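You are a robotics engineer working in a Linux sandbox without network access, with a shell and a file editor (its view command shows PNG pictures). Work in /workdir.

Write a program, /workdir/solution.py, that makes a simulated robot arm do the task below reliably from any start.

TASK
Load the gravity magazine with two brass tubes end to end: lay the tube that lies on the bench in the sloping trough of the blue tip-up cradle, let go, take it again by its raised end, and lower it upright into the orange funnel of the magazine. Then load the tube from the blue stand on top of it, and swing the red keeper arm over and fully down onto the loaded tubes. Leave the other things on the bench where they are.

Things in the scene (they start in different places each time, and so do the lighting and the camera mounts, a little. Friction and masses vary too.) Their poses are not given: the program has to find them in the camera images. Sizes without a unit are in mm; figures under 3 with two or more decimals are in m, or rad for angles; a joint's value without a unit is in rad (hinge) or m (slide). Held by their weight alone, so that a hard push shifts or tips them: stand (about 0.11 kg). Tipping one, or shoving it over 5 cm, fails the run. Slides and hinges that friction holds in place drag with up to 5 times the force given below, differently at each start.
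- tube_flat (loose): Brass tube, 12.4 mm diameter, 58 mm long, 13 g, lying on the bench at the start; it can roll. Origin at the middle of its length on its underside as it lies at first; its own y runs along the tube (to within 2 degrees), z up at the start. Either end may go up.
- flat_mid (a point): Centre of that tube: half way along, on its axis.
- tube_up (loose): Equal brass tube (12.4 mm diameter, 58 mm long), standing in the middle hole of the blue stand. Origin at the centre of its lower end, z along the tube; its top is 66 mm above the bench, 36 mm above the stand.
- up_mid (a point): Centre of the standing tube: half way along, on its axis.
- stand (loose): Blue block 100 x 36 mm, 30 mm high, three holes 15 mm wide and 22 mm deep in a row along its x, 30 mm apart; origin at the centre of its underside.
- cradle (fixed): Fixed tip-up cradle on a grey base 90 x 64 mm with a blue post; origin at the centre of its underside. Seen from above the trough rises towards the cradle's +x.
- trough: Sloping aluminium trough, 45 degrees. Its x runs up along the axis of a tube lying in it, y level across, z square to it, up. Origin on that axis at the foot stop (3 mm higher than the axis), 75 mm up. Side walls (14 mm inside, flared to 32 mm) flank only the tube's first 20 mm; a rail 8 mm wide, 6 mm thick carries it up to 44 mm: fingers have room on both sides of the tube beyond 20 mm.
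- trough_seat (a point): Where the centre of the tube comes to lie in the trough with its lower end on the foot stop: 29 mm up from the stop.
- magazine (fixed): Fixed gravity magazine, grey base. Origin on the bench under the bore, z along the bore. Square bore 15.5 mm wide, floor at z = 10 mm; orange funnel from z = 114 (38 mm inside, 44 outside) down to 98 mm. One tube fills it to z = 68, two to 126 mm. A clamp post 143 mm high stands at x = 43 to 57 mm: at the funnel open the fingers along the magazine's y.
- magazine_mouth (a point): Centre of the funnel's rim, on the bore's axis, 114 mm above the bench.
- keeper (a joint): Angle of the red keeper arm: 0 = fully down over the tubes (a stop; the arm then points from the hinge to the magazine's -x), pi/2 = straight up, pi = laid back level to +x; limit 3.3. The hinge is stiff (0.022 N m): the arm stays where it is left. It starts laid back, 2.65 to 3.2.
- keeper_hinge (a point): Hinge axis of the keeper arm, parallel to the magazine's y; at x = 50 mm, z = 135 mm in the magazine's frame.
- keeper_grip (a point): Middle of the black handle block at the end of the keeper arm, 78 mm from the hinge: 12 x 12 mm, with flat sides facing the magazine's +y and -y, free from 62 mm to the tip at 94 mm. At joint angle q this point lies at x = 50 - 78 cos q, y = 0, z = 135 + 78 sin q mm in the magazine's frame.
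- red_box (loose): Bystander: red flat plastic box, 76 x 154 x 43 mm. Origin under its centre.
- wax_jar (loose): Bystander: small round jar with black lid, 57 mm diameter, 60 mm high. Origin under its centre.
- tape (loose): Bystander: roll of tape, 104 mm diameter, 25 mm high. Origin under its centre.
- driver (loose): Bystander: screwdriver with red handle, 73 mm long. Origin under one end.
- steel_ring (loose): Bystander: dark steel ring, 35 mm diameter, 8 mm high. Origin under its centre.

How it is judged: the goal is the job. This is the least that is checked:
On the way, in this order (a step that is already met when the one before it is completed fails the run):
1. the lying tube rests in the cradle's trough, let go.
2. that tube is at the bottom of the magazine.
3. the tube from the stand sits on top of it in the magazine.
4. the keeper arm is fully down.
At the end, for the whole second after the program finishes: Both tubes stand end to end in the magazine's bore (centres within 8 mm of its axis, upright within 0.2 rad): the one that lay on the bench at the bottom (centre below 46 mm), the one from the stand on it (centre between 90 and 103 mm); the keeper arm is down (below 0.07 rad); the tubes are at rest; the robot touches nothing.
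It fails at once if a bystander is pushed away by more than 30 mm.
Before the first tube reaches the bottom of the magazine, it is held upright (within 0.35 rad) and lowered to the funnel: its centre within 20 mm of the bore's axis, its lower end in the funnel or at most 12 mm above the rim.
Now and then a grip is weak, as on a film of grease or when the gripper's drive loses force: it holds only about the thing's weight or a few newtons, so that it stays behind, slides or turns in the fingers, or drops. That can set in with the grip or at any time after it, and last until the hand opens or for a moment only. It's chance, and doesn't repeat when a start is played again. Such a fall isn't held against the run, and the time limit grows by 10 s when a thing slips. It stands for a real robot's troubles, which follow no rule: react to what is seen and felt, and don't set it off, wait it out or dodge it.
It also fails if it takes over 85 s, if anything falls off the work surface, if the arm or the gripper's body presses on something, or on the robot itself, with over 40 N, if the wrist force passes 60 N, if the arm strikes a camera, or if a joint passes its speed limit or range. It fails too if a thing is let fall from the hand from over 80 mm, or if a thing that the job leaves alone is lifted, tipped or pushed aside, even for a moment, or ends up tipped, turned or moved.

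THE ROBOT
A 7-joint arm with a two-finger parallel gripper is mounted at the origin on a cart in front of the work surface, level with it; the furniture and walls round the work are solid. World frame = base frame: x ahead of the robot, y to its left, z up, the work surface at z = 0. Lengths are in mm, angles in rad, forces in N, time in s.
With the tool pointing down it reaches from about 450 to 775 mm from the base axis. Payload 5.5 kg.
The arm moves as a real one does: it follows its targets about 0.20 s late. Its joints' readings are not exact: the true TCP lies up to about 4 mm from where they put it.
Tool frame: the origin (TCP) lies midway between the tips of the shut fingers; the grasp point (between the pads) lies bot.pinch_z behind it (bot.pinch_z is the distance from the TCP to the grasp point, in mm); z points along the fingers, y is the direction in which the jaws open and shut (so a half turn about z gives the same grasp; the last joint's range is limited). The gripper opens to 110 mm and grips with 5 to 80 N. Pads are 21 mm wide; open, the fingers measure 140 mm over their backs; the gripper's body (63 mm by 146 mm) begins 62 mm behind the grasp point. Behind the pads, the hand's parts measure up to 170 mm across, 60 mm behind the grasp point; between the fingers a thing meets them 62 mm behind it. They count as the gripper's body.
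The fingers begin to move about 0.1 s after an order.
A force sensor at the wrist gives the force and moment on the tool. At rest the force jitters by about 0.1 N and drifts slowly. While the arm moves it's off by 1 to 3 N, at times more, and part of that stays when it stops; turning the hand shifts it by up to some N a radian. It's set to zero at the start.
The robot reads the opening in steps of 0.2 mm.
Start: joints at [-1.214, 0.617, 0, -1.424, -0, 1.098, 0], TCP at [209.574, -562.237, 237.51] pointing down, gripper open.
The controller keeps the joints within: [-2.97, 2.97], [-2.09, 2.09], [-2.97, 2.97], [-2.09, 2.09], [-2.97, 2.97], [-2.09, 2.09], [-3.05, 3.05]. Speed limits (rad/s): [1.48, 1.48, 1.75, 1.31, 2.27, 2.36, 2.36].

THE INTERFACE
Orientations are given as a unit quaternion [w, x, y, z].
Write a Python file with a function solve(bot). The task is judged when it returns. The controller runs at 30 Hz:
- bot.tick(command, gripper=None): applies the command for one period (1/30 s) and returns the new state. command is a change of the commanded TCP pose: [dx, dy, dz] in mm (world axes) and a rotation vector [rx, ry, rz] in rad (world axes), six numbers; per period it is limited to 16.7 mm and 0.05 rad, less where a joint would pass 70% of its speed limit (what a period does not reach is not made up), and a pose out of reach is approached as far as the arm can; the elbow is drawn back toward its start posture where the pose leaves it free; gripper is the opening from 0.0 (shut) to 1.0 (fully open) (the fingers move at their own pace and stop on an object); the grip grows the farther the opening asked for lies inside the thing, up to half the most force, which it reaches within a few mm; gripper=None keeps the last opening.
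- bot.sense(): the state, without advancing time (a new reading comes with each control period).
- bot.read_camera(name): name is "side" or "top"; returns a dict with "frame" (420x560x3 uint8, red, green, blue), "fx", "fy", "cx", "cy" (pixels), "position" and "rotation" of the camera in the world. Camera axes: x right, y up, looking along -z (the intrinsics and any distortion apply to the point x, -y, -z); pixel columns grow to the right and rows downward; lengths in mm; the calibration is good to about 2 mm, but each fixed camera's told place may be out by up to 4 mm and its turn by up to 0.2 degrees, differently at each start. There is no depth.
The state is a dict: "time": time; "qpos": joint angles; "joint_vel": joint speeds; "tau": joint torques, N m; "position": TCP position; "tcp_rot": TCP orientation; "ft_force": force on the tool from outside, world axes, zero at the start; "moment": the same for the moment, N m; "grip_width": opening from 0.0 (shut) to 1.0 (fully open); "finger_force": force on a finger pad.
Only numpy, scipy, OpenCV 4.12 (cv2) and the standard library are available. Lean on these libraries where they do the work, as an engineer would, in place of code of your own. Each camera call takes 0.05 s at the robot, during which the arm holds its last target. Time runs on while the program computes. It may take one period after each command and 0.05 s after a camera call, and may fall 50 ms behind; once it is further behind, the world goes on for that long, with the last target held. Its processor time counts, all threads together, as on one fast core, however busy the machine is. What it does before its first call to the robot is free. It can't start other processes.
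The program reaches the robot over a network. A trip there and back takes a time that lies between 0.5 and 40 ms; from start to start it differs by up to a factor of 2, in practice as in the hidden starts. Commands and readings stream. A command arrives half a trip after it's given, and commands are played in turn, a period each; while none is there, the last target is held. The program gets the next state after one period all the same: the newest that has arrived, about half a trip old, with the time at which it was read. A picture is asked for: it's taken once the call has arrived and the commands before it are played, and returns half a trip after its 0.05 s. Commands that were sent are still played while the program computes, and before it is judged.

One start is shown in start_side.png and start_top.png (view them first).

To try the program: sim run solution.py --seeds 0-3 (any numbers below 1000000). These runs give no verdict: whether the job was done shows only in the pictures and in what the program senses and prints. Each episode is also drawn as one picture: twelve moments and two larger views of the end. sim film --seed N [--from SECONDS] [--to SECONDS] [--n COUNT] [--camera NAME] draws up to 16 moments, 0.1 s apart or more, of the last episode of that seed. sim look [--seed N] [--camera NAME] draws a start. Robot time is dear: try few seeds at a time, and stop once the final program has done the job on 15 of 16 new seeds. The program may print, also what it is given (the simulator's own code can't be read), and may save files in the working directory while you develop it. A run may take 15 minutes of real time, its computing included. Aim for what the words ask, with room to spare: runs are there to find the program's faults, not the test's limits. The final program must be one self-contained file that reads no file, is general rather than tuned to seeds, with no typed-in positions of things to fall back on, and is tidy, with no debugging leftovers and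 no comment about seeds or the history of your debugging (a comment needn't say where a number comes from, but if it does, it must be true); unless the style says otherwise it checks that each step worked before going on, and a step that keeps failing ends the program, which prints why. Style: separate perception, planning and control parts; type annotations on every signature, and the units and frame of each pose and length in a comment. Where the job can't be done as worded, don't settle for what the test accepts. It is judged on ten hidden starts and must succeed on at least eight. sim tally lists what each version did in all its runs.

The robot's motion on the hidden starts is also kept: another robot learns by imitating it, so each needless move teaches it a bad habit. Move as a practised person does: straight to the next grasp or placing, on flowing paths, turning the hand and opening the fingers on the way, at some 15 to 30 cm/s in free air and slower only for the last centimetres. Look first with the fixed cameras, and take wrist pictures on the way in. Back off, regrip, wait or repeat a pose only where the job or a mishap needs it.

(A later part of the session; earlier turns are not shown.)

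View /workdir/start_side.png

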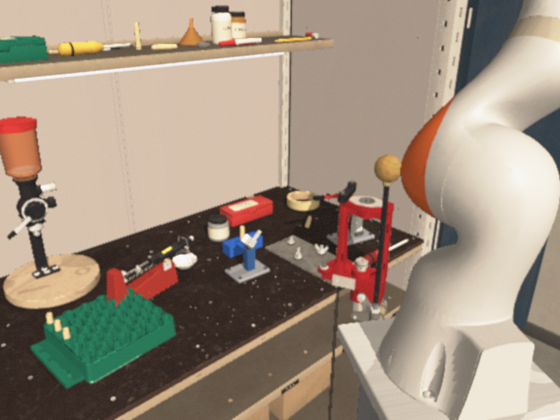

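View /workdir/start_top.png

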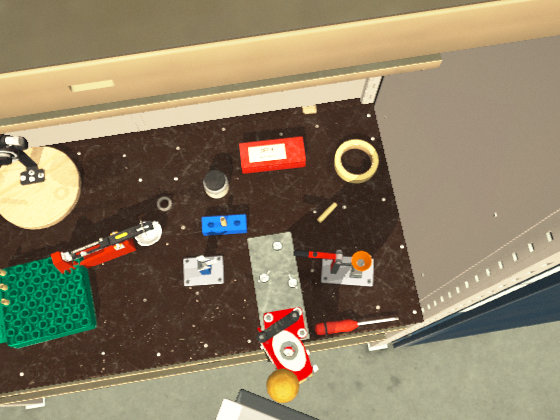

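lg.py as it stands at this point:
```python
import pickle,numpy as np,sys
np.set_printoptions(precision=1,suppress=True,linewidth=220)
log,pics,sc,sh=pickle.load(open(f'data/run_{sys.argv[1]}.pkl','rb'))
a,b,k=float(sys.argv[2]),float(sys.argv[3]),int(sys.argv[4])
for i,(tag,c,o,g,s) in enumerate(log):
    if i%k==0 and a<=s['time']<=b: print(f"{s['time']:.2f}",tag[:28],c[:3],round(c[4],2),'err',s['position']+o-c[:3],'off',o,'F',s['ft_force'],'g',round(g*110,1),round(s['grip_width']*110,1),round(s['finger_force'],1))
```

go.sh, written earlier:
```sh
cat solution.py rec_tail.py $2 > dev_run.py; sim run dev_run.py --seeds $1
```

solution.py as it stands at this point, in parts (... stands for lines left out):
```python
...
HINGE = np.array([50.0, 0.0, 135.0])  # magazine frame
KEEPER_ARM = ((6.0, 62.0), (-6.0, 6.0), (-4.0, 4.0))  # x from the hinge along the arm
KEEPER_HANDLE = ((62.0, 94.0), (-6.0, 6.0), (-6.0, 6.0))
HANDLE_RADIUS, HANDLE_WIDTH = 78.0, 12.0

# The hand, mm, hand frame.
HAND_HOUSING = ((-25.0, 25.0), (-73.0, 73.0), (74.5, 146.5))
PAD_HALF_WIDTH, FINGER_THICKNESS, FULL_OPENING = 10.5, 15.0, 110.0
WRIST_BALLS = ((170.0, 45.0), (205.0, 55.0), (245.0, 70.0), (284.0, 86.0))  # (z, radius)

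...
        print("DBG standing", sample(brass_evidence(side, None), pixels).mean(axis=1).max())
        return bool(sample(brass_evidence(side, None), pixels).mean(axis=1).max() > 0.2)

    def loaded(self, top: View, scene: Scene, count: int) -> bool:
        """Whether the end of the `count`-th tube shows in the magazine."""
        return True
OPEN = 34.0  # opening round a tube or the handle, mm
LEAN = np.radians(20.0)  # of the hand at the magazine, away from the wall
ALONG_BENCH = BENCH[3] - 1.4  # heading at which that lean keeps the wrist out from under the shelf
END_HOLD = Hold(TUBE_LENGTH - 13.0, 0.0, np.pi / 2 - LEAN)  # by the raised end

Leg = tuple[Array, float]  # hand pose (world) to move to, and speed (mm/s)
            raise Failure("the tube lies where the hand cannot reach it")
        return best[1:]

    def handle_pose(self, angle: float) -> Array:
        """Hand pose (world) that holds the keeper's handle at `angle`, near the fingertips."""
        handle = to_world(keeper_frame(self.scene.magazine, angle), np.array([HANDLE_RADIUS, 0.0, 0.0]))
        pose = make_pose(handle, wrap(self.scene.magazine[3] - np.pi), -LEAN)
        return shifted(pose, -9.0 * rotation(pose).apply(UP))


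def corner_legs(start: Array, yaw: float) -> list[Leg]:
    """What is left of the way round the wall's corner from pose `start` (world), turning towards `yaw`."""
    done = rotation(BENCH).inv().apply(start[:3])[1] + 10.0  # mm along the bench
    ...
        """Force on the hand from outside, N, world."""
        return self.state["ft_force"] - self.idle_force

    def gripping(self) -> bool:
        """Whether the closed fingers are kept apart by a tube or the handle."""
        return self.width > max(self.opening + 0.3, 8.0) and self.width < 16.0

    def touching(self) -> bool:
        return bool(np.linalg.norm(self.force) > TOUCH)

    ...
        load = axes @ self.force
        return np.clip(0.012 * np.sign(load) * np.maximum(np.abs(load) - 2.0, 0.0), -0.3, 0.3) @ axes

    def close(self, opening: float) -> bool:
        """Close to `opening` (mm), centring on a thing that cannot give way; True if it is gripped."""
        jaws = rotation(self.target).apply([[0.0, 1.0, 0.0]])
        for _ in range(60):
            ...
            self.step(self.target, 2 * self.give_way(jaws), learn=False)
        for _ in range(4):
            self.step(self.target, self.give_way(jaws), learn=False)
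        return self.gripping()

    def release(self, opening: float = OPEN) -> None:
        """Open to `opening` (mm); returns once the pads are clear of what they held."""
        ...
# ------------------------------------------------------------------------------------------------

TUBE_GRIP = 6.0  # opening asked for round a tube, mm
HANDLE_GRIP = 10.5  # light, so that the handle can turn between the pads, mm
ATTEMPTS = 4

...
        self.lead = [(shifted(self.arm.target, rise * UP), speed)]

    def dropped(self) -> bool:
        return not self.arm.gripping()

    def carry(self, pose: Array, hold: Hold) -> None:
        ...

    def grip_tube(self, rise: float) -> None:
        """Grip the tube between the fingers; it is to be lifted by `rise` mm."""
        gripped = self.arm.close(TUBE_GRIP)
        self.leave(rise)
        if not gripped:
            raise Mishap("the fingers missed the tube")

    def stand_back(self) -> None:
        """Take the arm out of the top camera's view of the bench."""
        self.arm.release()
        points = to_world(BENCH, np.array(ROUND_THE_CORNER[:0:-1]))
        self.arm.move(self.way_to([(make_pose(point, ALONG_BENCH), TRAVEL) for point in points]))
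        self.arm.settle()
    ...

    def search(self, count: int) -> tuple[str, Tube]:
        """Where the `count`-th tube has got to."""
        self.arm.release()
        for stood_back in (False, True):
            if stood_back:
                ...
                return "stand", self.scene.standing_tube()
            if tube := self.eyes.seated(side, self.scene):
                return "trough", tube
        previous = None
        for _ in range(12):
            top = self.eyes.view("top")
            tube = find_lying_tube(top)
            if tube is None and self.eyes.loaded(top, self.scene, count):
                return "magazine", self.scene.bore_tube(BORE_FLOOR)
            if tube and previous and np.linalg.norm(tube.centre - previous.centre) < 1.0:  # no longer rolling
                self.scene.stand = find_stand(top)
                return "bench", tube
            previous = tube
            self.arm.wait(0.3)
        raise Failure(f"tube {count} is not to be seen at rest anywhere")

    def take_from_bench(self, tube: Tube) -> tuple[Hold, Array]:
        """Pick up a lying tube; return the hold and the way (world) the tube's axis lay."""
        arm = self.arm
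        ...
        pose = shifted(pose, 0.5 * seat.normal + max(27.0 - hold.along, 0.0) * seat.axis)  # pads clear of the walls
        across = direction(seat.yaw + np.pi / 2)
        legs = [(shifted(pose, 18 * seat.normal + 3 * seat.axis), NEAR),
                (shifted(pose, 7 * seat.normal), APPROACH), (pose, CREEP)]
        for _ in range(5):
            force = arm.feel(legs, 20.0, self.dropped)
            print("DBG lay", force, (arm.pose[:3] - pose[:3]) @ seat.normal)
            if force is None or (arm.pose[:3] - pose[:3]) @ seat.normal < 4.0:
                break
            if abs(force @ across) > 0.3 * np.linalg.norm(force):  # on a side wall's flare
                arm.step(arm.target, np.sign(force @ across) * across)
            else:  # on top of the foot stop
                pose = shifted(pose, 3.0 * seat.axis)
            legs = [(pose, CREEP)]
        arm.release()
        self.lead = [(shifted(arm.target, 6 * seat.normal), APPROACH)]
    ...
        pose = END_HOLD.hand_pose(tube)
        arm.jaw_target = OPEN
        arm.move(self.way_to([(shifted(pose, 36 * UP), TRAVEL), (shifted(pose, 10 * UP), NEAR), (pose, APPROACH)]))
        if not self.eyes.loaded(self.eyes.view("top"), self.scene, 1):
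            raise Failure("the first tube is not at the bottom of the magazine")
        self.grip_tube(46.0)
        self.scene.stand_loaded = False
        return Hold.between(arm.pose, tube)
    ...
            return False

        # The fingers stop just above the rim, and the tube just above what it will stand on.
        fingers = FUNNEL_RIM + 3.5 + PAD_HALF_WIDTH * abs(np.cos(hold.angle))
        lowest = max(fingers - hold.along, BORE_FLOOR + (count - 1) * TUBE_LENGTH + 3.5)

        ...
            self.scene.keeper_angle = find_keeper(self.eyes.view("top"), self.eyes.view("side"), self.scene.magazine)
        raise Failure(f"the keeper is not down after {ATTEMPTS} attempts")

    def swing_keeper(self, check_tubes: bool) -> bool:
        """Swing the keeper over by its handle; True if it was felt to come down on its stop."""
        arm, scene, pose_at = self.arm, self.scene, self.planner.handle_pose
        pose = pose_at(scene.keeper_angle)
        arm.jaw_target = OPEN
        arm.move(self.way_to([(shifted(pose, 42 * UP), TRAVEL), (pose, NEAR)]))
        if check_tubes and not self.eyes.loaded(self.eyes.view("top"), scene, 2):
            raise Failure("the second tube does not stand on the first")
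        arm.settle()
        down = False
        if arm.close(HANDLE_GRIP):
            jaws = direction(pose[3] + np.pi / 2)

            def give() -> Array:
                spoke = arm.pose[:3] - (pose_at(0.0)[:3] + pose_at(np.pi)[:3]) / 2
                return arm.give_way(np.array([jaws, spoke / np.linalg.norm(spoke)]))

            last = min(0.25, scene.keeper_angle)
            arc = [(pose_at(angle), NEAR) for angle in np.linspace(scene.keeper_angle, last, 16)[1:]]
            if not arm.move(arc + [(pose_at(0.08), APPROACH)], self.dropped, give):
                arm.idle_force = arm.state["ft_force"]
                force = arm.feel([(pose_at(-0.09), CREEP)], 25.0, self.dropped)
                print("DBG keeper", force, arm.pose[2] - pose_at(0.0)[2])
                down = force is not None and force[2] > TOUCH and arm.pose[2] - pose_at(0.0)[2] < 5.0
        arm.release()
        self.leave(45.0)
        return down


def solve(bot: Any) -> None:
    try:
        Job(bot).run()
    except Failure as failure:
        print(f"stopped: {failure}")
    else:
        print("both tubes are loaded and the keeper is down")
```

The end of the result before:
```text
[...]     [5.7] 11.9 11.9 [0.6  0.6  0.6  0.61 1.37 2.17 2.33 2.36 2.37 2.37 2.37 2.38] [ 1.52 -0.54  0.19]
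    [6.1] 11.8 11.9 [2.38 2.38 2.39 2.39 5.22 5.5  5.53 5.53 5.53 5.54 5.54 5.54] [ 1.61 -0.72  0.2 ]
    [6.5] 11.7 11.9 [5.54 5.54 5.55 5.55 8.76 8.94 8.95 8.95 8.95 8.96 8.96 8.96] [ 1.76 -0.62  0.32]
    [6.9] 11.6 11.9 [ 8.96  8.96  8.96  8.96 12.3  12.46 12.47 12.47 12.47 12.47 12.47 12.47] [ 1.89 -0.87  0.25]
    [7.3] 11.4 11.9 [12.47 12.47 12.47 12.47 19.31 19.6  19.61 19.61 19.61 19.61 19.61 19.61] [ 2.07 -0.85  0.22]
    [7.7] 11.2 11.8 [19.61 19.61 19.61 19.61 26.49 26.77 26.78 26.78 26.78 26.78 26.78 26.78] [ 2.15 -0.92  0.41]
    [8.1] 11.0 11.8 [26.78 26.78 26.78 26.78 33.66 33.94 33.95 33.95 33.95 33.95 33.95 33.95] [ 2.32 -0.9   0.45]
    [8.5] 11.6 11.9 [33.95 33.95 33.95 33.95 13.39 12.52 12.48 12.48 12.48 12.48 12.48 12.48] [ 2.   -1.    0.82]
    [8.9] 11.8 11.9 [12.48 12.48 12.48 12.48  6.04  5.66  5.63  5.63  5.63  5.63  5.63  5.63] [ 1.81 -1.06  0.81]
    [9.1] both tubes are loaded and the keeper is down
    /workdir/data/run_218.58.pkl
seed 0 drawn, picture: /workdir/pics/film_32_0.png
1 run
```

```bash
cd /workdir; python3 - <<'E'
s=open('solution.py').read()
def rep(a,b):
    global s
    assert s.count(a)==1,a
    s=s.replace(a,b)
def between(a,b,new):
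    global s
    i=s.index(a);j=s.index(b,i);s=s[:i]+new+s[j:]
rep("HANDLE_RADIUS, HANDLE_WIDTH = 78.0, 12.0\n","")
rep("PAD_HALF_WIDTH, FINGER_THICKNESS, FULL_OPENING = 10.5, 15.0, 110.0","PAD_HALF_WIDTH, PAD_CENTRE, FINGER_THICKNESS, FULL_OPENING = 10.5, 12.5, 15.0, 110.0")
between("    def handle_pose","def corner_legs",'''    def handle_pose(self, angle: float) -> Array:
        """Hand pose (world) with the pads' centre on the keeper's handle at `angle`."""
        handle = to_world(keeper_frame(self.scene.magazine, angle), np.array([HANDLE_REACH, 0.0, 0.0]))
        pose = make_pose(handle, wrap(self.scene.magazine[3] - np.pi), -LEAN)
        return shifted(pose, -PAD_CENTRE * rotation(pose).apply(UP))


''')
rep("END_HOLD = Hold(","HANDLE_REACH = 80.0  # from the hinge to the pads, which then come down beside the funnel, mm\nEND_HOLD = Hold(")
between("    def loaded(","# -----",'''    def funnel_empty(self, top: View, scene: Scene) -> bool:
        """Whether the funnel is in plain view with no tube in it; a tube at the bore's bottom does not show."""
        rim = top.silhouette([cylinder(scene.magazine[:3] + FUNNEL_RIM * UP, UP, 0.1, FUNNEL_RADIUS - 4)]) > 0
        orange, brass = np.transpose([
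            (np.sum((view.orange() > 110)[rim]),
             np.sum(((view.g - view.b > 28) & (view.red() < 20) & (view.b > 45))[rim]))
            for view in (self.first["top"], top)])
        print("DBG funnel", orange, brass)
        return bool(orange[1] > 0.7 * orange[0] and brass[1] < brass[0] + 5)


''')
between("    def gripping(","    def touching",'''    def holds_tube(self) -> bool:
        """Whether the closed fingers are kept apart by a tube."""
        return 8.0 < self.width < 16.0

    def pinching(self) -> bool:
        return self.state["finger_force"] > 0.5

''')
rep('''    def close(self, opening: float) -> bool:
        """Close to `opening` (mm), centring on a thing that cannot give way; True if it is gripped."""''','''    def close(self, opening: float) -> None:
        """Close to `opening` (mm), centring the hand on a thing that cannot give way."""''')
rep("        return self.gripping()\n","")
rep("return not self.arm.gripping()","return not self.arm.holds_tube()")
rep("""        gripped = self.arm.close(TUBE_GRIP)
        self.leave(rise)
        if not gripped:""","""        self.arm.close(TUBE_GRIP)
        self.leave(rise)
        if self.dropped():""")
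rep("HANDLE_GRIP = 10.5  # light, so","HANDLE_GRIP = 11.7  # about 9 N, so")
rep("""        if not self.eyes.loaded(self.eyes.view("top"), self.scene, 1):
            raise Failure("the first tube is not at the bottom of the magazine")
""","")
rep("FUNNEL_RIM + 3.5 + PAD","FUNNEL_RIM + 4.5 + PAD")
rep("""            if force is None or (arm.pose[:3] - pose[:3]) @ seat.normal < 4.0:
                break
            if abs(force @ across) > 0.3 * np.linalg.norm(force):  # on a side wall's flare
                arm.step(arm.target, np.sign(force @ across) * across)
            else:  # on top of the foot stop
                pose = shifted(pose, 3.0 * seat.axis)
""","""            height = (arm.pose[:3] - pose[:3]) @ seat.normal
            if force is None or height < 2.0:
                break
            if abs(force @ across) > 0.3 * np.linalg.norm(force):  # on a side wall's flare
                arm.step(arm.target, np.sign(force @ across) * across)
            elif height > 8.0:  # on top of the foot stop
                pose = shifted(pose, 3.0 * seat.axis)
            else:
                break
""")
rep("(shifted(pose, 7 * seat.normal), APPROACH)","(shifted(pose, 8 * seat.normal), APPROACH)")
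between("        previous = None\n","    def take_from_bench",'''        previous = None
        for _ in range(12):
            top = self.eyes.view("top")
            tube = find_lying_tube(top)
            if tube is None and self.over_funnel and self.eyes.funnel_empty(top, self.scene) == (count == 1):
                return "magazine", self.scene.bore_tube(BORE_FLOOR + (count - 1) * TUBE_LENGTH)
            if tube and previous and np.linalg.norm(tube.centre - previous.centre) < 1.0:  # no longer rolling
                return "bench", tube
            previous = tube
            self.arm.wait(0.3)
        raise Failure(f"tube {count} is not to be seen at rest anywhere")

''')
rep('''        self.arm.release()
        for stood_back in (False, True):''','''        over_funnel = np.linalg.norm(self.arm.pose[:2] - self.scene.magazine[:2]) < 50.0
        self.arm.release()
        for stood_back in (False, True):''')
s=s.replace("self.over_funnel","over_funnel")
between("    def swing_keeper","def solve",'''    def swing_keeper(self, check_tubes: bool) -> bool:
        """Swing the keeper over by its handle; True if it was felt to come down on its stop."""
        arm, scene, pose_at = self.arm, self.scene, self.planner.handle_pose
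        pose = pose_at(scene.keeper_angle)
        arm.jaw_target = OPEN
        arm.move(self.way_to([(shifted(pose, 42 * UP), TRAVEL), (pose, NEAR)]))
        if check_tubes and self.eyes.funnel_empty(self.eyes.view("top"), scene):
            raise Failure("the second tube does not stand on the first")
        arm.settle()
        arm.close(HANDLE_GRIP)

        def on_stop() -> bool:
            return arm.pose[2] < pose_at(0.12)[2] and arm.force[2] > 7.0

        slack = 0  # periods since the pads last felt the handle

        def done() -> bool:
            nonlocal slack
            slack = 0 if arm.pinching() else slack + 1
            return slack > 5 or on_stop()

        jaws = direction(pose[3] + np.pi / 2)[None]
        arc = [(pose_at(angle), NEAR) for angle in np.linspace(scene.keeper_angle, 0.2, 16) if angle < scene.keeper_angle]
        arm.move(arc + [(pose_at(0.05), APPROACH), (pose_at(-0.16), 2 * CREEP)], done, lambda: arm.give_way(jaws))
        down = on_stop()
        print("DBG keeper", arm.force, arm.pose[2] - pose_at(0.0)[2], slack)
        if down:
            arm.step(arm.pose)
        arm.release()
        self.leave(45.0)
        return down


''')
open('solution.py','w').write(s)
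E
sh go.sh 1-4
```

```text
seed 1: ran (32.63 s, 0.07 s of it while the program computed)
  peaks (forces smoothed over 0.04 s; joint_speed as a share of its limit): {'wrist_N': 18.59, 'joint_speed': 0.69}
  printed:
    [8.0] DBG hand shift [-4.65  3.62] 139
    [8.0] DBG hold Hold(along=(30.54400662232638), above=(-3.7), angle=(0.0)) Hold(along=(30.54400662232638), above=(-4.0), angle=(0.06981317007977318)) 0.6 0.6
    [9.8] DBG lay None 0.20635085606280004
    [12.1] DBG seated [0.89 0.84 0.78 0.71 0.65 0.58 0.51 0.45]
    [12.1] DBG hand shift [-0.15 -0.88] 74
    [15.0] DBG hold Hold(along=(44.89579440952028), above=(-0.7663312482692836), angle=(1.1902606080643765)) Hold(along=(44.89579440952028), above=(-4.0), angle=(1.1902606080643765)) 0.5 0.51
    [17.8] DBG insert None 78.01580069449061
    [22.9] DBG hold Hold(along=(45.04035736731543), above=(0.016621567378704783), angle=(1.2221750343993423)) Hold(along=(49.04035736731543), above=(-2.0), angle=(1.2221750343993423)) 0.53 0.52
    [25.6] DBG insert None 77.65955600605552
    [27.2] DBG funnel [210 208] [ 3 34]
    [30.1] DBG keeper [-8.3   8.89 13.29] 1.5728273858898518 0
    [31.3] both tubes are loaded and the keeper is down
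    /workdir/data/run_220.83.pkl
seed 2: ran (33.79 s)
  peaks (forces smoothed over 0.04 s; joint_speed as a share of its limit): {'wrist_N': 17.0, 'joint_speed': 0.69}
  printed:
    [8.0] DBG hand shift [1.03 1.21] 93
    [8.0] DBG hold Hold(along=(36.41629536516081), above=(-3.7), angle=(0.0)) Hold(along=(34.41629536516081), above=(-2.0), angle=(0.06981317007977318)) 0.77 0.75
    [10.0] DBG lay [-2.4   3.3   5.84] 0.4397479560518068
    [12.3] DBG seated [0.91 0.87 0.82 0.76 0.69 0.62 0.56 0.49]
    [12.3] DBG hand shift [-0.11 -1.26] 78
    [15.2] DBG hold Hold(along=(45.702995351012824), above=(-0.9703936821140903), angle=(1.1813892034133946)) Hold(along=(43.702995351012824), above=(0.0), angle=(1.1813892034133946)) 0.4 0.4
    [18.0] DBG insert None 77.36042611267436
    [23.4] DBG hold Hold(along=(45.03596174826212), above=(0.05447493470226108), angle=(1.2223457480123023)) Hold(along=(47.03596174826212), above=(0.0), angle=(1.2223457480123023)) 0.44 0.44
    [26.2] DBG insert None 77.76121858797796
    [27.8] DBG funnel [202 182] [ 0 29]
    [31.2] DBG keeper [ 2.14 -6.84  9.26] -6.486993263258924 0
    [32.5] both tubes are loaded and the keeper is down
    /workdir/data/run_205.34.pkl
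seed 3: ran (33.44 s, 0.05 s of it while the program computed)
  peaks (forces smoothed over 0.04 s; joint_speed as a share of its limit): {'wrist_N': 16.6, 'joint_speed': 0.69}
  printed:
    [7.9] DBG hand shift [-2.57 -2.98] 138
    [7.9] DBG hold Hold(along=(41.84154684724922), above=(-3.7), angle=(0.0)) Hold(along=(39.84154684724922), above=(-4.0), angle=(0.06981317007977318)) 0.78 0.78
    [9.7] DBG lay [-4.73  5.17 10.19] 0.8137195996999754
    [12.1] DBG seated [0.92 0.88 0.82 0.76 0.69 0.63 0.56 0.5 ]
    [12.1] DBG hand shift [ 0.38 -1.21] 72
    [15.1] DBG hold Hold(along=(45.245771328619966), above=(-1.18758645836402), angle=(1.1903465692742432)) Hold(along=(45.245771328619966), above=(0.0), angle=(1.1903465692742432)) 0.33 0.33
    [17.8] DBG insert None 77.7804020767725
    [23.3] DBG hold Hold(along=(45.03008335366685), above=(0.02360023081634702), angle=(1.2222382778136596)) Hold(along=(45.03008335366685), above=(0.0), angle=(1.2222382778136596)) 0.37 0.37
    [26.0] DBG insert None 77.70751834207474
    [27.6] DBG funnel [203 203] [ 0 33]
    [30.9] DBG keeper [ 0.63 -5.19  9.93] -6.43386547615664 0
    [32.1] both tubes are loaded and the keeper is down
    /workdir/data/run_220.83.pkl
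seed 4: ran (34.43 s, 0.07 s of it while the program computed)
  peaks (forces smoothed over 0.04 s; joint_speed as a share of its limit): {'wrist_N': 15.26, 'joint_speed': 0.69}
  printed:
    [8.2] DBG hand shift [-5.41 -0.25] 120
    [8.2] DBG hold Hold(along=(36.58657717223075), above=(-3.7), angle=(0.0)) Hold(along=(34.58657717223075), above=(-4.0), angle=(0.06981317007977318)) 0.75 0.75
    [10.2] DBG lay [-3.22  2.74  5.27] 0.46761433389692797
    [12.6] DBG seated [0.91 0.88 0.82 0.76 0.69 0.63 0.56 0.5 ]
    [12.6] DBG hand shift [-0.77 -1.61] 56
    [15.5] DBG hold Hold(along=(44.72551294770776), above=(-0.8875533919588391), angle=(1.1919273769281014)) Hold(along=(46.72551294770776), above=(-2.0), angle=(1.1919273769281014)) 0.38 0.38
    [18.2] DBG insert None 78.13125541191371
    [23.6] DBG hold Hold(along=(45.03221853755572), above=(0.008444005226190205), angle=(1.222289303685643)) Hold(along=(47.03221853755572), above=(0.0), angle=(1.1524761336058698)) 0.4 0.41
    [25.5] DBG insert [-0.26 -0.96 -1.47] 96.90086787100857
    [27.0] DBG insert None 77.62789848408728
    [28.6] DBG funnel [210 203] [ 1 32]
    [31.9] DBG keeper [ 0.07 -3.73 12.46] -5.249584891725618 0
    [33.1] both tubes are loaded and the keeper is down
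    /workdir/data/run_222.61.pkl
seed 1 drawn, picture: /workdir/pics/film_36_1.png
seed 2 drawn, picture: /workdir/pics/film_36_2.png
seed 3 drawn, picture: /workdir/pics/film_36_3.png
seed 4 drawn, picture: /workdir/pics/film_36_4.png
4 run
```

View /workdir/pics/film_36_2.png

```bash
cd /workdir; python3 lg.py 205.34 28.3 31.5 2; echo; python3 lg.py 222.61 24.8 26.2 1; echo;  python3 lg.py 205.34 9.8 13.5 4; sim film --seed 2 --from 29.5 --to 33.7 --n 8 --camera top
```

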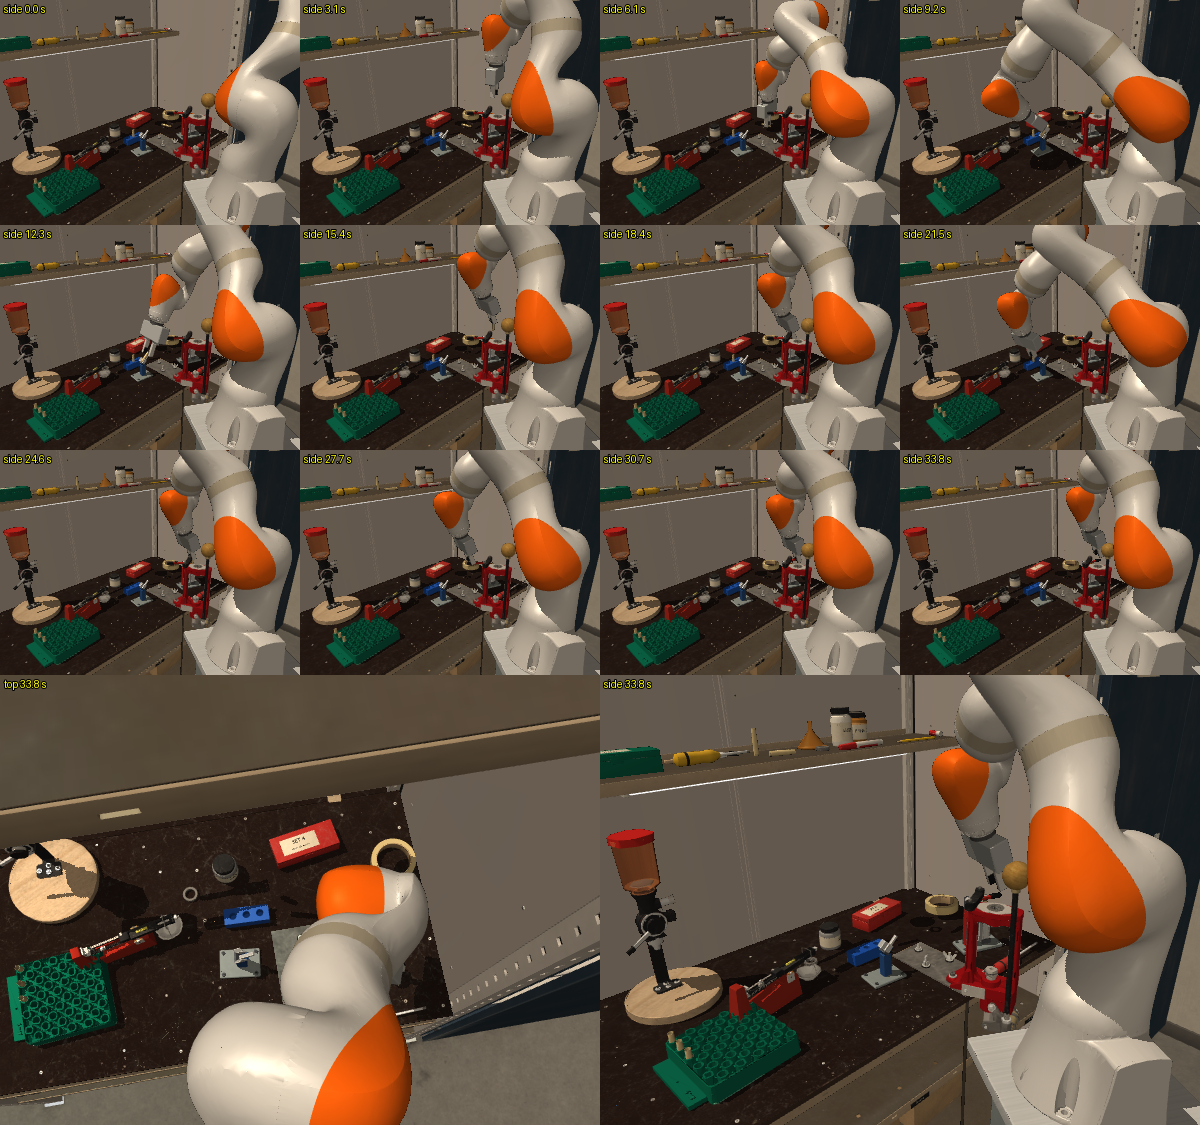

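```text
28.32 close<swing_keeper<close_kee [480.3 117.2 135.2] -0.35 err [-0.   0.   0.1] off [ 0.9 -0.1  0. ] F [ 0.  -0.1  0.2] g 14.8 28.2 0.0
28.38 close<swing_keeper<close_kee [480.3 117.2 135.2] -0.35 err [-0.  0.  0.] off [ 0.9 -0.1  0. ] F [ 0.1 -0.   0.2] g 13.0 22.5 0.0
28.45 close<swing_keeper<close_kee [480.3 117.2 135.2] -0.35 err [-0.   0.1  0. ] off [ 0.9 -0.1  0. ] F [0.1 0.  0.2] g 11.7 17.3 0.0
28.52 close<swing_keeper<close_kee [480.3 117.2 135.2] -0.35 err [-0.   0.1  0. ] off [ 0.9 -0.1  0. ] F [ 0.2 -0.1  0.2] g 11.7 14.4 0.0
28.58 close<swing_keeper<close_kee [480.3 117.2 135.2] -0.35 err [-0.   0.1  0. ] off [ 0.9 -0.1  0. ] F [ 0.2 -0.1  0.2] g 11.7 12.5 0.0
28.65 move<swing_keeper<close_keep [480.3 117.2 135.3] -0.35 err [-0.1  0.1 -0. ] off [ 0.9 -0.1  0. ] F [-0.3 -0.1  1. ] g 11.7 11.9 6.3
28.72 move<swing_keeper<close_keep [480.3 117.  136.2] -0.35 err [-0.1  0.3 -0.9] off [ 0.9 -0.1  0. ] F [-0.3 -0.4  0.4] g 11.7 11.9 9.7
28.78 move<swing_keeper<close_keep [480.5 116.1 139.5] -0.35 err [-0.2  1.1 -4.1] off [ 0.9 -0.1  0. ] F [ 0.1 -0.  -1.5] g 11.7 11.9 9.9
28.85 move<swing_keeper<close_keep [480.8 114.2 145.8] -0.35 err [-0.6  3.  -9.8] off [ 0.9 -0.1  0. ] F [ 0.4  1.1 -3.8] g 11.7 11.9 10.0
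28.92 move<swing_keeper<close_keep [481.3 111.  154.1] -0.35 err [ -1.    5.7 -16.2] off [ 0.9 -0.1  0. ] F [-0.7  4.2 -4. ] g 11.7 11.9 9.7
28.98 move<swing_keeper<close_keep [482.1 106.7 162.9] -0.35 err [ -1.5   9.  -20.9] off [ 0.9 -0.1  0. ] F [-1.4  7.1 -2.1] g 11.7 11.9 9.5
29.05 move<swing_keeper<close_keep [483.  101.2 171.2] -0.35 err [ -2.   12.4 -23.2] off [ 0.9 -0.1  0. ] F [-2.4  7.5 -0.8] g 11.7 11.9 9.3
29.12 move<swing_keeper<close_keep [484.   94.9 178.6] -0.35 err [ -2.5  15.6 -23.5] off [ 0.9 -0.1  0. ] F [-3.6  7.7 -0.4] g 11.7 11.9 9.3
29.18 move<swing_keeper<close_keep [485.2  87.6 185.2] -0.35 err [ -3.   18.6 -22.5] off [ 0.9 -0.   0. ] F [-4.3  6.8  1.4] g 11.7 11.9 9.3
29.25 move<swing_keeper<close_keep [486.6  79.6 190.9] -0.35 err [ -3.3  21.3 -20.6] off [ 0.9 -0.   0. ] F [-3.9  5.7  1.5] g 11.7 11.9 9.4
29.32 move<swing_keeper<close_keep [488.   70.9 195.5] -0.35 err [ -3.7  23.6 -18.1] off [ 1. -0.  0.] F [-3.7  5.   0.1] g 11.7 11.9 9.4
29.38 move<swing_keeper<close_keep [489.5  61.8 198.9] -0.35 err [ -4.   25.7 -15.1] off [ 1. -0.  0.] F [-3.2  4.   1.4] g 11.7 11.9 9.4
29.45 move<swing_keeper<close_keep [491.1  52.3 201.2] -0.35 err [ -4.3  27.3 -11.9] off [ 1. -0.  0.] F [-3.   3.8  2. ] g 11.7 11.9 9.3
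29.52 move<swing_keeper<close_keep [492.7  42.6 202.2] -0.35 err [-4.5 28.5 -8.4] off [ 1. -0.  0.] F [-3.   4.3  2.6] g 11.7 11.9 9.2
29.58 move<swing_keeper<close_keep [494.4  32.9 202. ] -0.35 err [-4.6 29.3 -4.8] off [ 1. -0.  0.] F [-3.   3.1  2.9] g 11.7 11.9 9.3
29.65 move<swing_keeper<close_keep [496.   23.2 200.6] -0.35 err [-4.6 29.7 -1.1] off [ 1. -0.  0.] F [-3.   2.9  4.3] g 11.7 11.9 9.2
29.72 move<swing_keeper<close_keep [497.5  13.8 198. ] -0.35 err [-4.6 29.5  2.6] off [ 1. -0.  0.] F [-3.5  3.4  4.6] g 11.7 11.9 9.2
29.78 move<swing_keeper<close_keep [499.    4.8 194.2] -0.35 err [-4.5 29.   6.3] off [ 1. -0.  0.] F [-3.3  2.6  4.3] g 11.7 11.9 9.2
29.85 move<swing_keeper<close_keep [500.4  -3.7 189.3] -0.35 err [-4.3 27.9  9.9] off [ 1.1 -0.   0. ] F [-3.   1.5  4.4] g 11.7 11.9 9.3
29.92 move<swing_keeper<close_keep [501.7 -11.5 183.3] -0.35 err [-4.1 26.5 13.3] off [ 1.1 -0.   0. ] F [-3.5  0.1  4.3] g 11.7 11.9 9.2
29.98 move<swing_keeper<close_keep [502.9 -18.5 176.4] -0.35 err [-3.7 24.6 16.6] off [ 1.1 -0.   0. ] F [-2.7 -1.   5.8] g 11.7 11.9 9.2
30.05 move<swing_keeper<close_keep [503.9 -24.6 168.7] -0.35 err [-3.4 22.3 19.5] off [ 1.1 -0.   0. ] F [-1.8 -1.   6.4] g 11.7 11.9 9.2
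30.12 move<swing_keeper<close_keep [504.8 -29.7 160.3] -0.35 err [-3.  19.6 22.1] off [ 1.2 -0.   0. ] F [-1.8 -2.4  6.7] g 11.7 11.9 9.2
30.18 move<swing_keeper<close_keep [505.4 -33.6 151.7] -0.35 err [-2.5 16.7 24.2] off [ 1.2 -0.   0. ] F [-2.1 -2.5  6.6] g 11.7 11.9 9.2
30.25 move<swing_keeper<close_keep [505.9 -36.4 143.9] -0.35 err [-1.9 13.3 24.5] off [ 1.2 -0.   0. ] F [-1.1 -4.1  6.8] g 11.7 11.9 9.3
30.32 move<swing_keeper<close_keep [506.1 -38.  137.9] -0.35 err [-1.4  9.8 22.6] off [ 1.2 -0.   0. ] F [ 0.5 -5.5  5.4] g 11.7 11.9 9.3
30.38 move<swing_keeper<close_keep [506.3 -38.8 133.7] -0.35 err [-0.9  6.7 19.1] off [ 1.2 -0.   0. ] F [ 0.2 -5.3  3.6] g 11.7 11.9 9.3
30.45 move<swing_keeper<close_keep [506.3 -39.2 130.5] -0.35 err [-0.6  4.3 15.4] off [ 1.2 -0.   0. ] F [ 0.5 -3.9  3. ] g 11.7 11.9 9.3
30.52 move<swing_keeper<close_keep [506.4 -39.4 127.9] -0.35 err [-0.3  2.7 12.3] off [ 1.2 -0.   0. ] F [ 0.9 -2.2  3.1] g 11.7 11.9 9.3
30.58 move<swing_keeper<close_keep [506.4 -39.5 126. ] -0.35 err [-0.1  1.6  9.7] off [ 1.2 -0.   0. ] F [ 1.6 -2.2  2.3] g 11.7 11.9 9.3
30.65 move<swing_keeper<close_keep [506.4 -39.5 124.5] -0.35 err [-0.   0.8  7.6] off [ 1.2 -0.   0. ] F [ 0.7 -2.1  2.6] g 11.7 11.9 9.3
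30.72 move<swing_keeper<close_keep [506.4 -39.4 123.1] -0.35 err [0.1 0.4 6.1] off [ 1.2 -0.   0. ] F [ 0.8 -2.4  2.9] g 11.7 11.9 9.3
30.78 move<swing_keeper<close_keep [506.4 -39.3 121.8] -0.35 err [0.1 0.  5.2] off [ 1.2 -0.   0. ] F [ 1.4 -3.1  2.9] g 11.7 11.9 9.3
30.85 move<swing_keeper<close_keep [506.4 -39.2 120.5] -0.35 err [ 0.1 -0.2  4.8] off [ 1.2 -0.   0. ] F [ 1.7 -4.5  3. ] g 11.7 11.9 9.3
30.92 move<swing_keeper<close_keep [506.3 -39.2 119.1] -0.35 err [ 0.2 -0.3  4.5] off [ 1.2 -0.   0. ] F [ 2.  -5.7  3.1] g 11.7 11.9 9.3
30.98 move<swing_keeper<close_keep [506.3 -39.1 117.8] -0.35 err [ 0.2 -0.4  4.4] off [ 1.2 -0.   0. ] F [ 2.  -6.3  3.2] g 11.7 11.9 9.3
31.05 move<swing_keeper<close_keep [506.3 -39.  116.5] -0.35 err [ 0.2 -0.5  4.3] off [ 1.2 -0.   0. ] F [ 2.8 -6.3  2.8] g 11.7 11.9 9.3
31.12 move<swing_keeper<close_keep [506.3 -38.9 115.1] -0.35 err [ 0.2 -0.5  4.3] off [ 1.2 -0.   0. ] F [ 2.8 -7.   2.8] g 11.7 11.9 9.3
31.18 move<swing_keeper<close_keep [506.3 -38.9 113.8] -0.35 err [ 0.2 -0.5  4.3] off [ 1.2 -0.   0. ] F [ 2.4 -7.4  2.5] g 11.7 11.9 9.3
31.25 move<swing_keeper<close_keep [506.3 -38.8 112.5] -0.35 err [ 0.2 -0.6  4.3] off [ 1.2 -0.   0. ] F [ 2.  -6.6  9.2] g 11.7 11.9 9.5
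31.32 release<swing_keeper<close_k [506.5 -39.4 116.8] -0.35 err [ 0.1  0.1 -1.1] off [ 1.2 -0.   0. ] F [-0.6 -3.9 18.3] g 14.7 11.9 9.7
31.38 release<swing_keeper<close_k [506.5 -39.4 116.8] -0.35 err [ 0.1  0.2 -2.1] off [ 1.2 -0.   0. ] F [-0.3 -3.1 15.5] g 20.7 11.9 9.2
31.45 release<swing_keeper<close_k [506.5 -39.4 116.8] -0.35 err [ 0.   0.2 -1.6] off [ 1.2 -0.   0. ] F [-0.2  0.3 -0.5] g 26.7 13.0 0.0

24.82 move<feel<put_in_magazine [522.9   3.7 146.6] -0.35 err [-0.   0.   3.1] off [-6.2 -1.9  0. ] F [ 0.2  0.5 -0.2] g 6.0 11.2 40.0
24.86 move<feel<put_in_magazine [522.9   3.7 146.2] -0.35 err [-0.   0.   2.8] off [-6.2 -1.9  0. ] F [-0.1  0.4  0.1] g 6.0 11.2 40.0
24.89 move<feel<put_in_magazine [522.9   3.7 145.8] -0.35 err [-0.   0.   2.7] off [-6.2 -1.9  0. ] F [-0.1  0.5 -0.2] g 6.0 11.2 40.0
24.93 move<feel<put_in_magazine [522.9   3.7 145.4] -0.35 err [-0.   0.   2.6] off [-6.2 -1.9  0. ] F [-0.1  0.4 -0.2] g 6.0 11.2 40.0
24.96 move<feel<put_in_magazine [522.9   3.7 145. ] -0.35 err [-0.   0.   2.5] off [-6.2 -1.9  0. ] F [-0.3  0.4 -0.5] g 6.0 11.2 40.0
24.99 move<feel<put_in_magazine [522.9   3.7 144.6] -0.35 err [-0.   0.   2.4] off [-6.2 -1.9  0. ] F [-0.1  0.3  0.1] g 6.0 11.2 40.0
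25.02 move<feel<put_in_magazine [522.9   3.7 144.2] -0.35 err [-0.   0.   2.4] off [-6.2 -1.9  0. ] F [ 0.1  0.2 -0.2] g 6.0 11.2 40.0
25.06 move<feel<put_in_magazine [522.9   3.7 143.8] -0.35 err [-0.  -0.   2.3] off [-6.2 -1.9  0. ] F [ 0.1  0.4 -0.1] g 6.0 11.2 40.0
25.09 move<feel<put_in_magazine [522.9   3.7 143.4] -0.35 err [0.  0.  2.3] off [-6.2 -1.9  0. ] F [ 0.2  0.3 -0.1] g 6.0 11.2 40.0
25.12 move<feel<put_in_magazine [522.9   3.7 143. ] -0.35 err [-0.  -0.   2.3] off [-6.2 -1.9  0. ] F [0.3 0.5 0.1] g 6.0 11.2 40.0
25.16 move<feel<put_in_magazine [522.9   3.7 142.6] -0.35 err [ 0.  -0.   2.3] off [-6.2 -1.9  0. ] F [0.6 0.5 0.4] g 6.0 11.2 40.0
25.19 move<feel<put_in_magazine [522.9   3.7 142.2] -0.35 err [ 0.  -0.   2.3] off [-6.2 -1.9  0. ] F [0.7 0.3 0.7] g 6.0 11.2 40.0
25.23 move<feel<put_in_magazine [522.9   3.7 141.8] -0.35 err [ 0.  -0.   2.3] off [-6.2 -1.9  0. ] F [1.  0.  0.2] g 6.0 11.2 40.0
25.26 move<feel<put_in_magazine [522.9   3.7 141.4] -0.35 err [ 0.1 -0.   2.3] off [-6.2 -1.9  0. ] F [0.4 0.1 0.1] g 6.0 11.2 40.0
25.29 move<feel<put_in_magazine [522.9   3.7 140.9] -0.35 err [ 0.  -0.   2.4] off [-6.2 -1.9  0. ] F [ 0.5 -0.   1.6] g 6.0 11.2 40.0
25.32 move<feel<put_in_magazine [522.9   3.7 140.4] -0.35 err [ 0.1 -0.   2.5] off [-6.2 -1.9  0. ] F [ 0.3 -0.9  5.4] g 6.0 11.2 40.0
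25.36 feel<put_in_magazine [522.9   3.7 139.9] -0.35 err [ 0.1 -0.1  2.7] off [-6.2 -1.9  0. ] F [ 1.  -1.3  2.7] g 6.0 11.2 40.0
25.39 feel<put_in_magazine [522.9   3.5 143.6] -0.35 err [ 0.   0.1 -1.5] off [-6.2 -1.9  0. ] F [ 0.2 -0.5  0.2] g 6.0 11.2 40.0
25.43 feel<put_in_magazine [522.9   3.5 143.6] -0.35 err [-0.   0.1 -1.9] off [-6.2 -1.9  0. ] F [ 0.2 -0.7 -1. ] g 6.0 11.2 40.0
25.46 feel<put_in_magazine [522.9   3.5 143.6] -0.35 err [-0.1  0.1 -1.9] off [-6.2 -1.9  0. ] F [ 0.1 -0.7 -1.1] g 6.0 11.2 40.0
25.49 feel<put_in_magazine [522.9   3.5 143.6] -0.35 err [-0.1  0.1 -1.7] off [-6.2 -1.9  0. ] F [ 0.1 -0.8 -0.5] g 6.0 11.2 40.0
25.52 put_in_magazine [522.9   3.5 143.6] -0.35 err [-0.1  0.  -1.3] off [-6.2 -1.9  0. ] F [ 0.2 -1.  -0.2] g 6.0 11.2 40.0
25.56 move<feel<put_in_magazine [522.9   3.5 143.6] -0.35 err [ 0.3  1.2 -1. ] off [-5.8 -0.6  0. ] F [ 0.4 -0.8 -0.3] g 6.0 11.2 40.0
25.59 move<feel<put_in_magazine [522.9   3.5 143.6] -0.35 err [ 0.3  1.2 -0.7] off [-5.8 -0.6  0. ] F [ 0.5  0.  -0.2] g 6.0 11.2 40.0
25.62 move<feel<put_in_magazine [522.9   3.5 143.6] -0.35 err [ 0.3  1.1 -0.5] off [-5.8 -0.6  0. ] F [ 0.4 -0.1 -0.3] g 6.0 11.2 40.0
25.66 move<feel<put_in_magazine [522.9   3.6 143.5] -0.35 err [ 0.2  0.9 -0.3] off [-5.8 -0.6  0. ] F [ 0.3  0.2 -0.2] g 6.0 11.2 40.0
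25.69 move<feel<put_in_magazine [522.9   3.6 143.4] -0.35 err [ 0.2  0.7 -0.1] off [-5.8 -0.6  0. ] F [0.7 0.3 0.2] g 6.0 11.2 40.0
25.73 move<feel<put_in_magazine [522.9   3.6 143.3] -0.35 err [0.2 0.5 0.1] off [-5.8 -0.6  0. ] F [ 0.4  0.5 -0.1] g 6.0 11.2 40.0
25.76 move<feel<put_in_magazine [522.9   3.6 143. ] -0.35 err [0.1 0.4 0.4] off [-5.8 -0.6  0. ] F [0.4 0.4 0.1] g 6.0 11.2 40.0
25.79 move<feel<put_in_magazine [522.9   3.6 142.7] -0.35 err [0.1 0.2 0.7] off [-5.8 -0.6  0. ] F [0.4 0.5 0.1] g 6.0 11.2 40.0
25.82 move<feel<put_in_magazine [522.9   3.6 142.4] -0.35 err [0.1 0.2 1. ] off [-5.8 -0.6  0. ] F [0.5 0.5 0.2] g 6.0 11.2 40.0
25.86 move<feel<put_in_magazine [522.9   3.6 142. ] -0.35 err [0.1 0.1 1.3] off [-5.8 -0.6  0. ] F [0.4 0.5 0.5] g 6.0 11.2 40.0
25.89 move<feel<put_in_magazine [522.9   3.7 141.6] -0.35 err [0.1 0.  1.5] off [-5.8 -0.6  0. ] F [0.7 0.5 1.3] g 6.0 11.2 40.0
25.93 move<feel<put_in_magazine [522.9   3.7 141.2] -0.35 err [0.1 0.  1.7] off [-5.8 -0.6  0. ] F [1.  0.7 0.5] g 6.0 11.2 40.0
25.96 move<feel<put_in_magazine [522.9   3.7 140.7] -0.35 err [ 0.1 -0.   2. ] off [-5.8 -0.6  0. ] F [1.2 0.7 0.4] g 6.0 11.2 40.0
25.99 move<feel<put_in_magazine [522.9   3.7 140.2] -0.35 err [ 0.1 -0.   2.2] off [-5.8 -0.6  0. ] F [0.8 0.9 0.6] g 6.0 11.2 40.0
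26.02 move<feel<put_in_magazine [522.9   3.7 139.6] -0.35 err [ 0.1 -0.   2.4] off [-5.8 -0.6  0. ] F [1.2 0.9 0.3] g 6.0 11.2 40.0
26.06 move<feel<put_in_magazine [522.9   3.7 139. ] -0.35 err [ 0.1 -0.   2.7] off [-5.8 -0.6  0. ] F [1.2 0.9 0.1] g 6.0 11.2 40.0
26.09 move<feel<put_in_magazine [522.9   3.7 138.2] -0.35 err [ 0.1 -0.   3. ] off [-5.8 -0.6  0. ] F [1.2 0.7 0.5] g 6.0 11.2 40.0
26.12 move<feel<put_in_magazine [522.9   3.7 137.5] -0.35 err [0.1 0.  3.4] off [-5.8 -0.6  0. ] F [1.2 0.9 0.6] g 6.0 11.2 40.0
26.16 move<feel<put_in_magazine [522.9   3.7 136.7] -0.35 err [ 0.1 -0.   3.7] off [-5.8 -0.6  0. ] F [1.5 1.3 0.6] g 6.0 11.2 40.0
26.19 move<feel<put_in_magazine [522.9   3.7 135.8] -0.35 err [0.1 0.  3.9] off [-5.8 -0.6  0. ] F [1.5 0.7 0. ] g 6.0 11.2 40.0

9.85 feel<lay_in_trough [418.4 250.6 102.7] -0.79 err [-0.1  0.2  0.2] off [1.  1.2 0. ] F [-2.   2.9  4.9] g 6.0 11.4 40.0
9.98 feel<lay_in_trough [418.  251.2 103.6] -0.79 err [ 0.3 -0.3 -0.5] off [1.  1.2 0. ] F [-0.4  1.3  1.1] g 6.0 11.4 40.0
10.12 release<lay_in_trough [418.  251.2 103.6] -0.79 err [ 0.1 -0.1 -0.2] off [1.  1.2 0. ] F [-0.   0.1 -0. ] g 18.0 11.4 40.0
10.25 release<lay_in_trough [418.  251.2 103.6] -0.79 err [ 0.  -0.  -0.1] off [1.  1.2 0. ] F [-0.1 -0.   0.1] g 30.0 15.3 0.0
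10.38 move<take_from_trough [418.  251.2 103.6] -0.78 err [-0.   0.  -0.1] off [1.  1.2 0. ] F [-0.1  0.2  0.2] g 34.0 26.6 0.0
10.52 move<take_from_trough [418.3 250.6 104.9] -0.73 err [-0.3  0.6 -1.4] off [1.  1.2 0. ] F [-0.1  0.6 -0.4] g 34.0 33.5 0.0
10.65 move<take_from_trough [419.  249.1 108.3] -0.59 err [-1.   1.9 -4.2] off [1.  1.2 0. ] F [ 0.1  1.6 -1.3] g 34.0 34.0 0.0
10.78 move<take_from_trough [419.7 247.3 112. ] -0.43 err [-1.5  2.1 -6.2] off [1.  1.2 0. ] F [-0.5  0.6 -0.2] g 34.0 34.0 0.0
10.92 move<take_from_trough [420.4 245.7 115.5] -0.27 err [-2.   1.7 -7.2] off [1.  1.2 0. ] F [-0.3  0.3  1.1] g 34.0 34.0 0.0
11.05 move<take_from_trough [420.5 245.6 116.2] -0.11 err [-2.   0.3 -5. ] off [1.  1.2 0. ] F [0.  0.5 1.7] g 34.0 34.0 0.0
11.18 move<take_from_trough [420.  246.8 114.2] 0.03 err [-1.5 -1.5 -1.3] off [1.  1.2 0. ] F [ 0.1 -0.6  0.8] g 34.0 34.0 0.0
11.32 move<take_from_trough [419.5 248.  112. ] 0.15 err [-1.2 -2.2  0.4] off [1.  1.2 0. ] F [-0.7 -0.7  0.5] g 34.0 34.0 0.0
11.45 move<take_from_trough [419.  249.2 110. ] 0.26 err [-1.1 -2.3  0.8] off [1.  1.2 0. ] F [ 0.2 -0.2  0.7] g 34.0 34.0 0.0
11.58 move<take_from_trough [418.6 250.2 108.2] 0.36 err [-0.8 -2.2  0.9] off [1.  1.2 0. ] F [ 0.6 -0.4 -0.7] g 34.0 34.0 0.0
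11.72 move<take_from_trough [418.3 250.9 107. ] 0.43 err [-0.8 -1.9  0.4] off [1.  1.2 0. ] F [0.6 0.1 0.4] g 34.0 34.0 0.0
11.85 settle<take_from_trough [418.2 251.  106.8] 0.44 err [-0.7 -1.2 -0.4] off [1.  1.2 0. ] F [ 0.8 -1.5 -0.2] g 34.0 34.0 0.0
11.98 settle<take_from_trough [418.2 251.  106.8] 0.44 err [-0.3 -0.6 -0.4] off [1.  1.2 0. ] F [ 0.1 -0.4  0.2] g 34.0 34.0 0.0
12.12 settle<take_from_trough [418.2 251.  106.8] 0.44 err [-0.2 -0.3 -0.3] off [1.  1.2 0. ] F [ 0.3 -0.4 -0.5] g 34.0 34.0 0.0
12.25 settle<take_from_trough [418.2 251.  106.8] 0.44 err [-0.2 -0.1 -0.2] off [1.  1.2 0. ] F [ 0.3 -0.2 -0.4] g 34.0 34.0 0.0
12.57 close<grip_tube<take_from_tr [418.  249.6 106.6] 0.4 err [-0.   0.1  0. ] off [ 0.9 -0.1  0. ] F [ 0.3 -0.4 -0.3] g 28.0 34.0 0.0
12.70 close<grip_tube<take_from_tr [418.  249.6 106.6] 0.4 err [-0.   0.1  0. ] off [ 0.9 -0.1  0. ] F [ 0.2 -0.5 -0.1] g 16.3 30.6 0.0
12.83 close<grip_tube<take_from_tr [418.  249.6 106.6] 0.4 err [-0.  0.  0.] off [ 0.9 -0.1  0. ] F [ 0.2 -0.3 -0.1] g 12.1 19.6 0.0
12.97 close<grip_tube<take_from_tr [418.  249.6 106.6] 0.4 err [-0.   0.1  0. ] off [ 0.9 -0.1  0. ] F [ 0.2 -0.4 -0.1] g 7.4 13.4 0.0
13.10 close<grip_tube<take_from_tr [418.  249.6 106.6] 0.4 err [-0.   0.1  0. ] off [ 0.9 -0.1  0. ] F [ 0.1 -0.3 -0.2] g 6.0 11.2 40.0
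13.23 move<carry<put_in_magazine [418.  249.6 106.9] 0.4 err [-0.   0.1 -0.3] off [ 0.9 -0.1  0. ] F [ 0.1 -0.2 -0.4] g 6.0 11.2 40.0
13.37 move<carry<put_in_magazine [418.  249.6 113.9] 0.4 err [-0.   0.1 -6.9] off [ 0.9 -0.1  0. ] F [ 0.2 -0.3 -1. ] g 6.0 11.2 40.0
13.50 move<carry<put_in_magazine [418.  249.6 131.6] 0.4 err [ -0.1   0.1 -20.2] off [ 0.9 -0.1  0. ] F [ 0.2 -0.2 -1.5] g 6.0 11.2 40.0
picture: /workdir/pics/part_0_2.png
```

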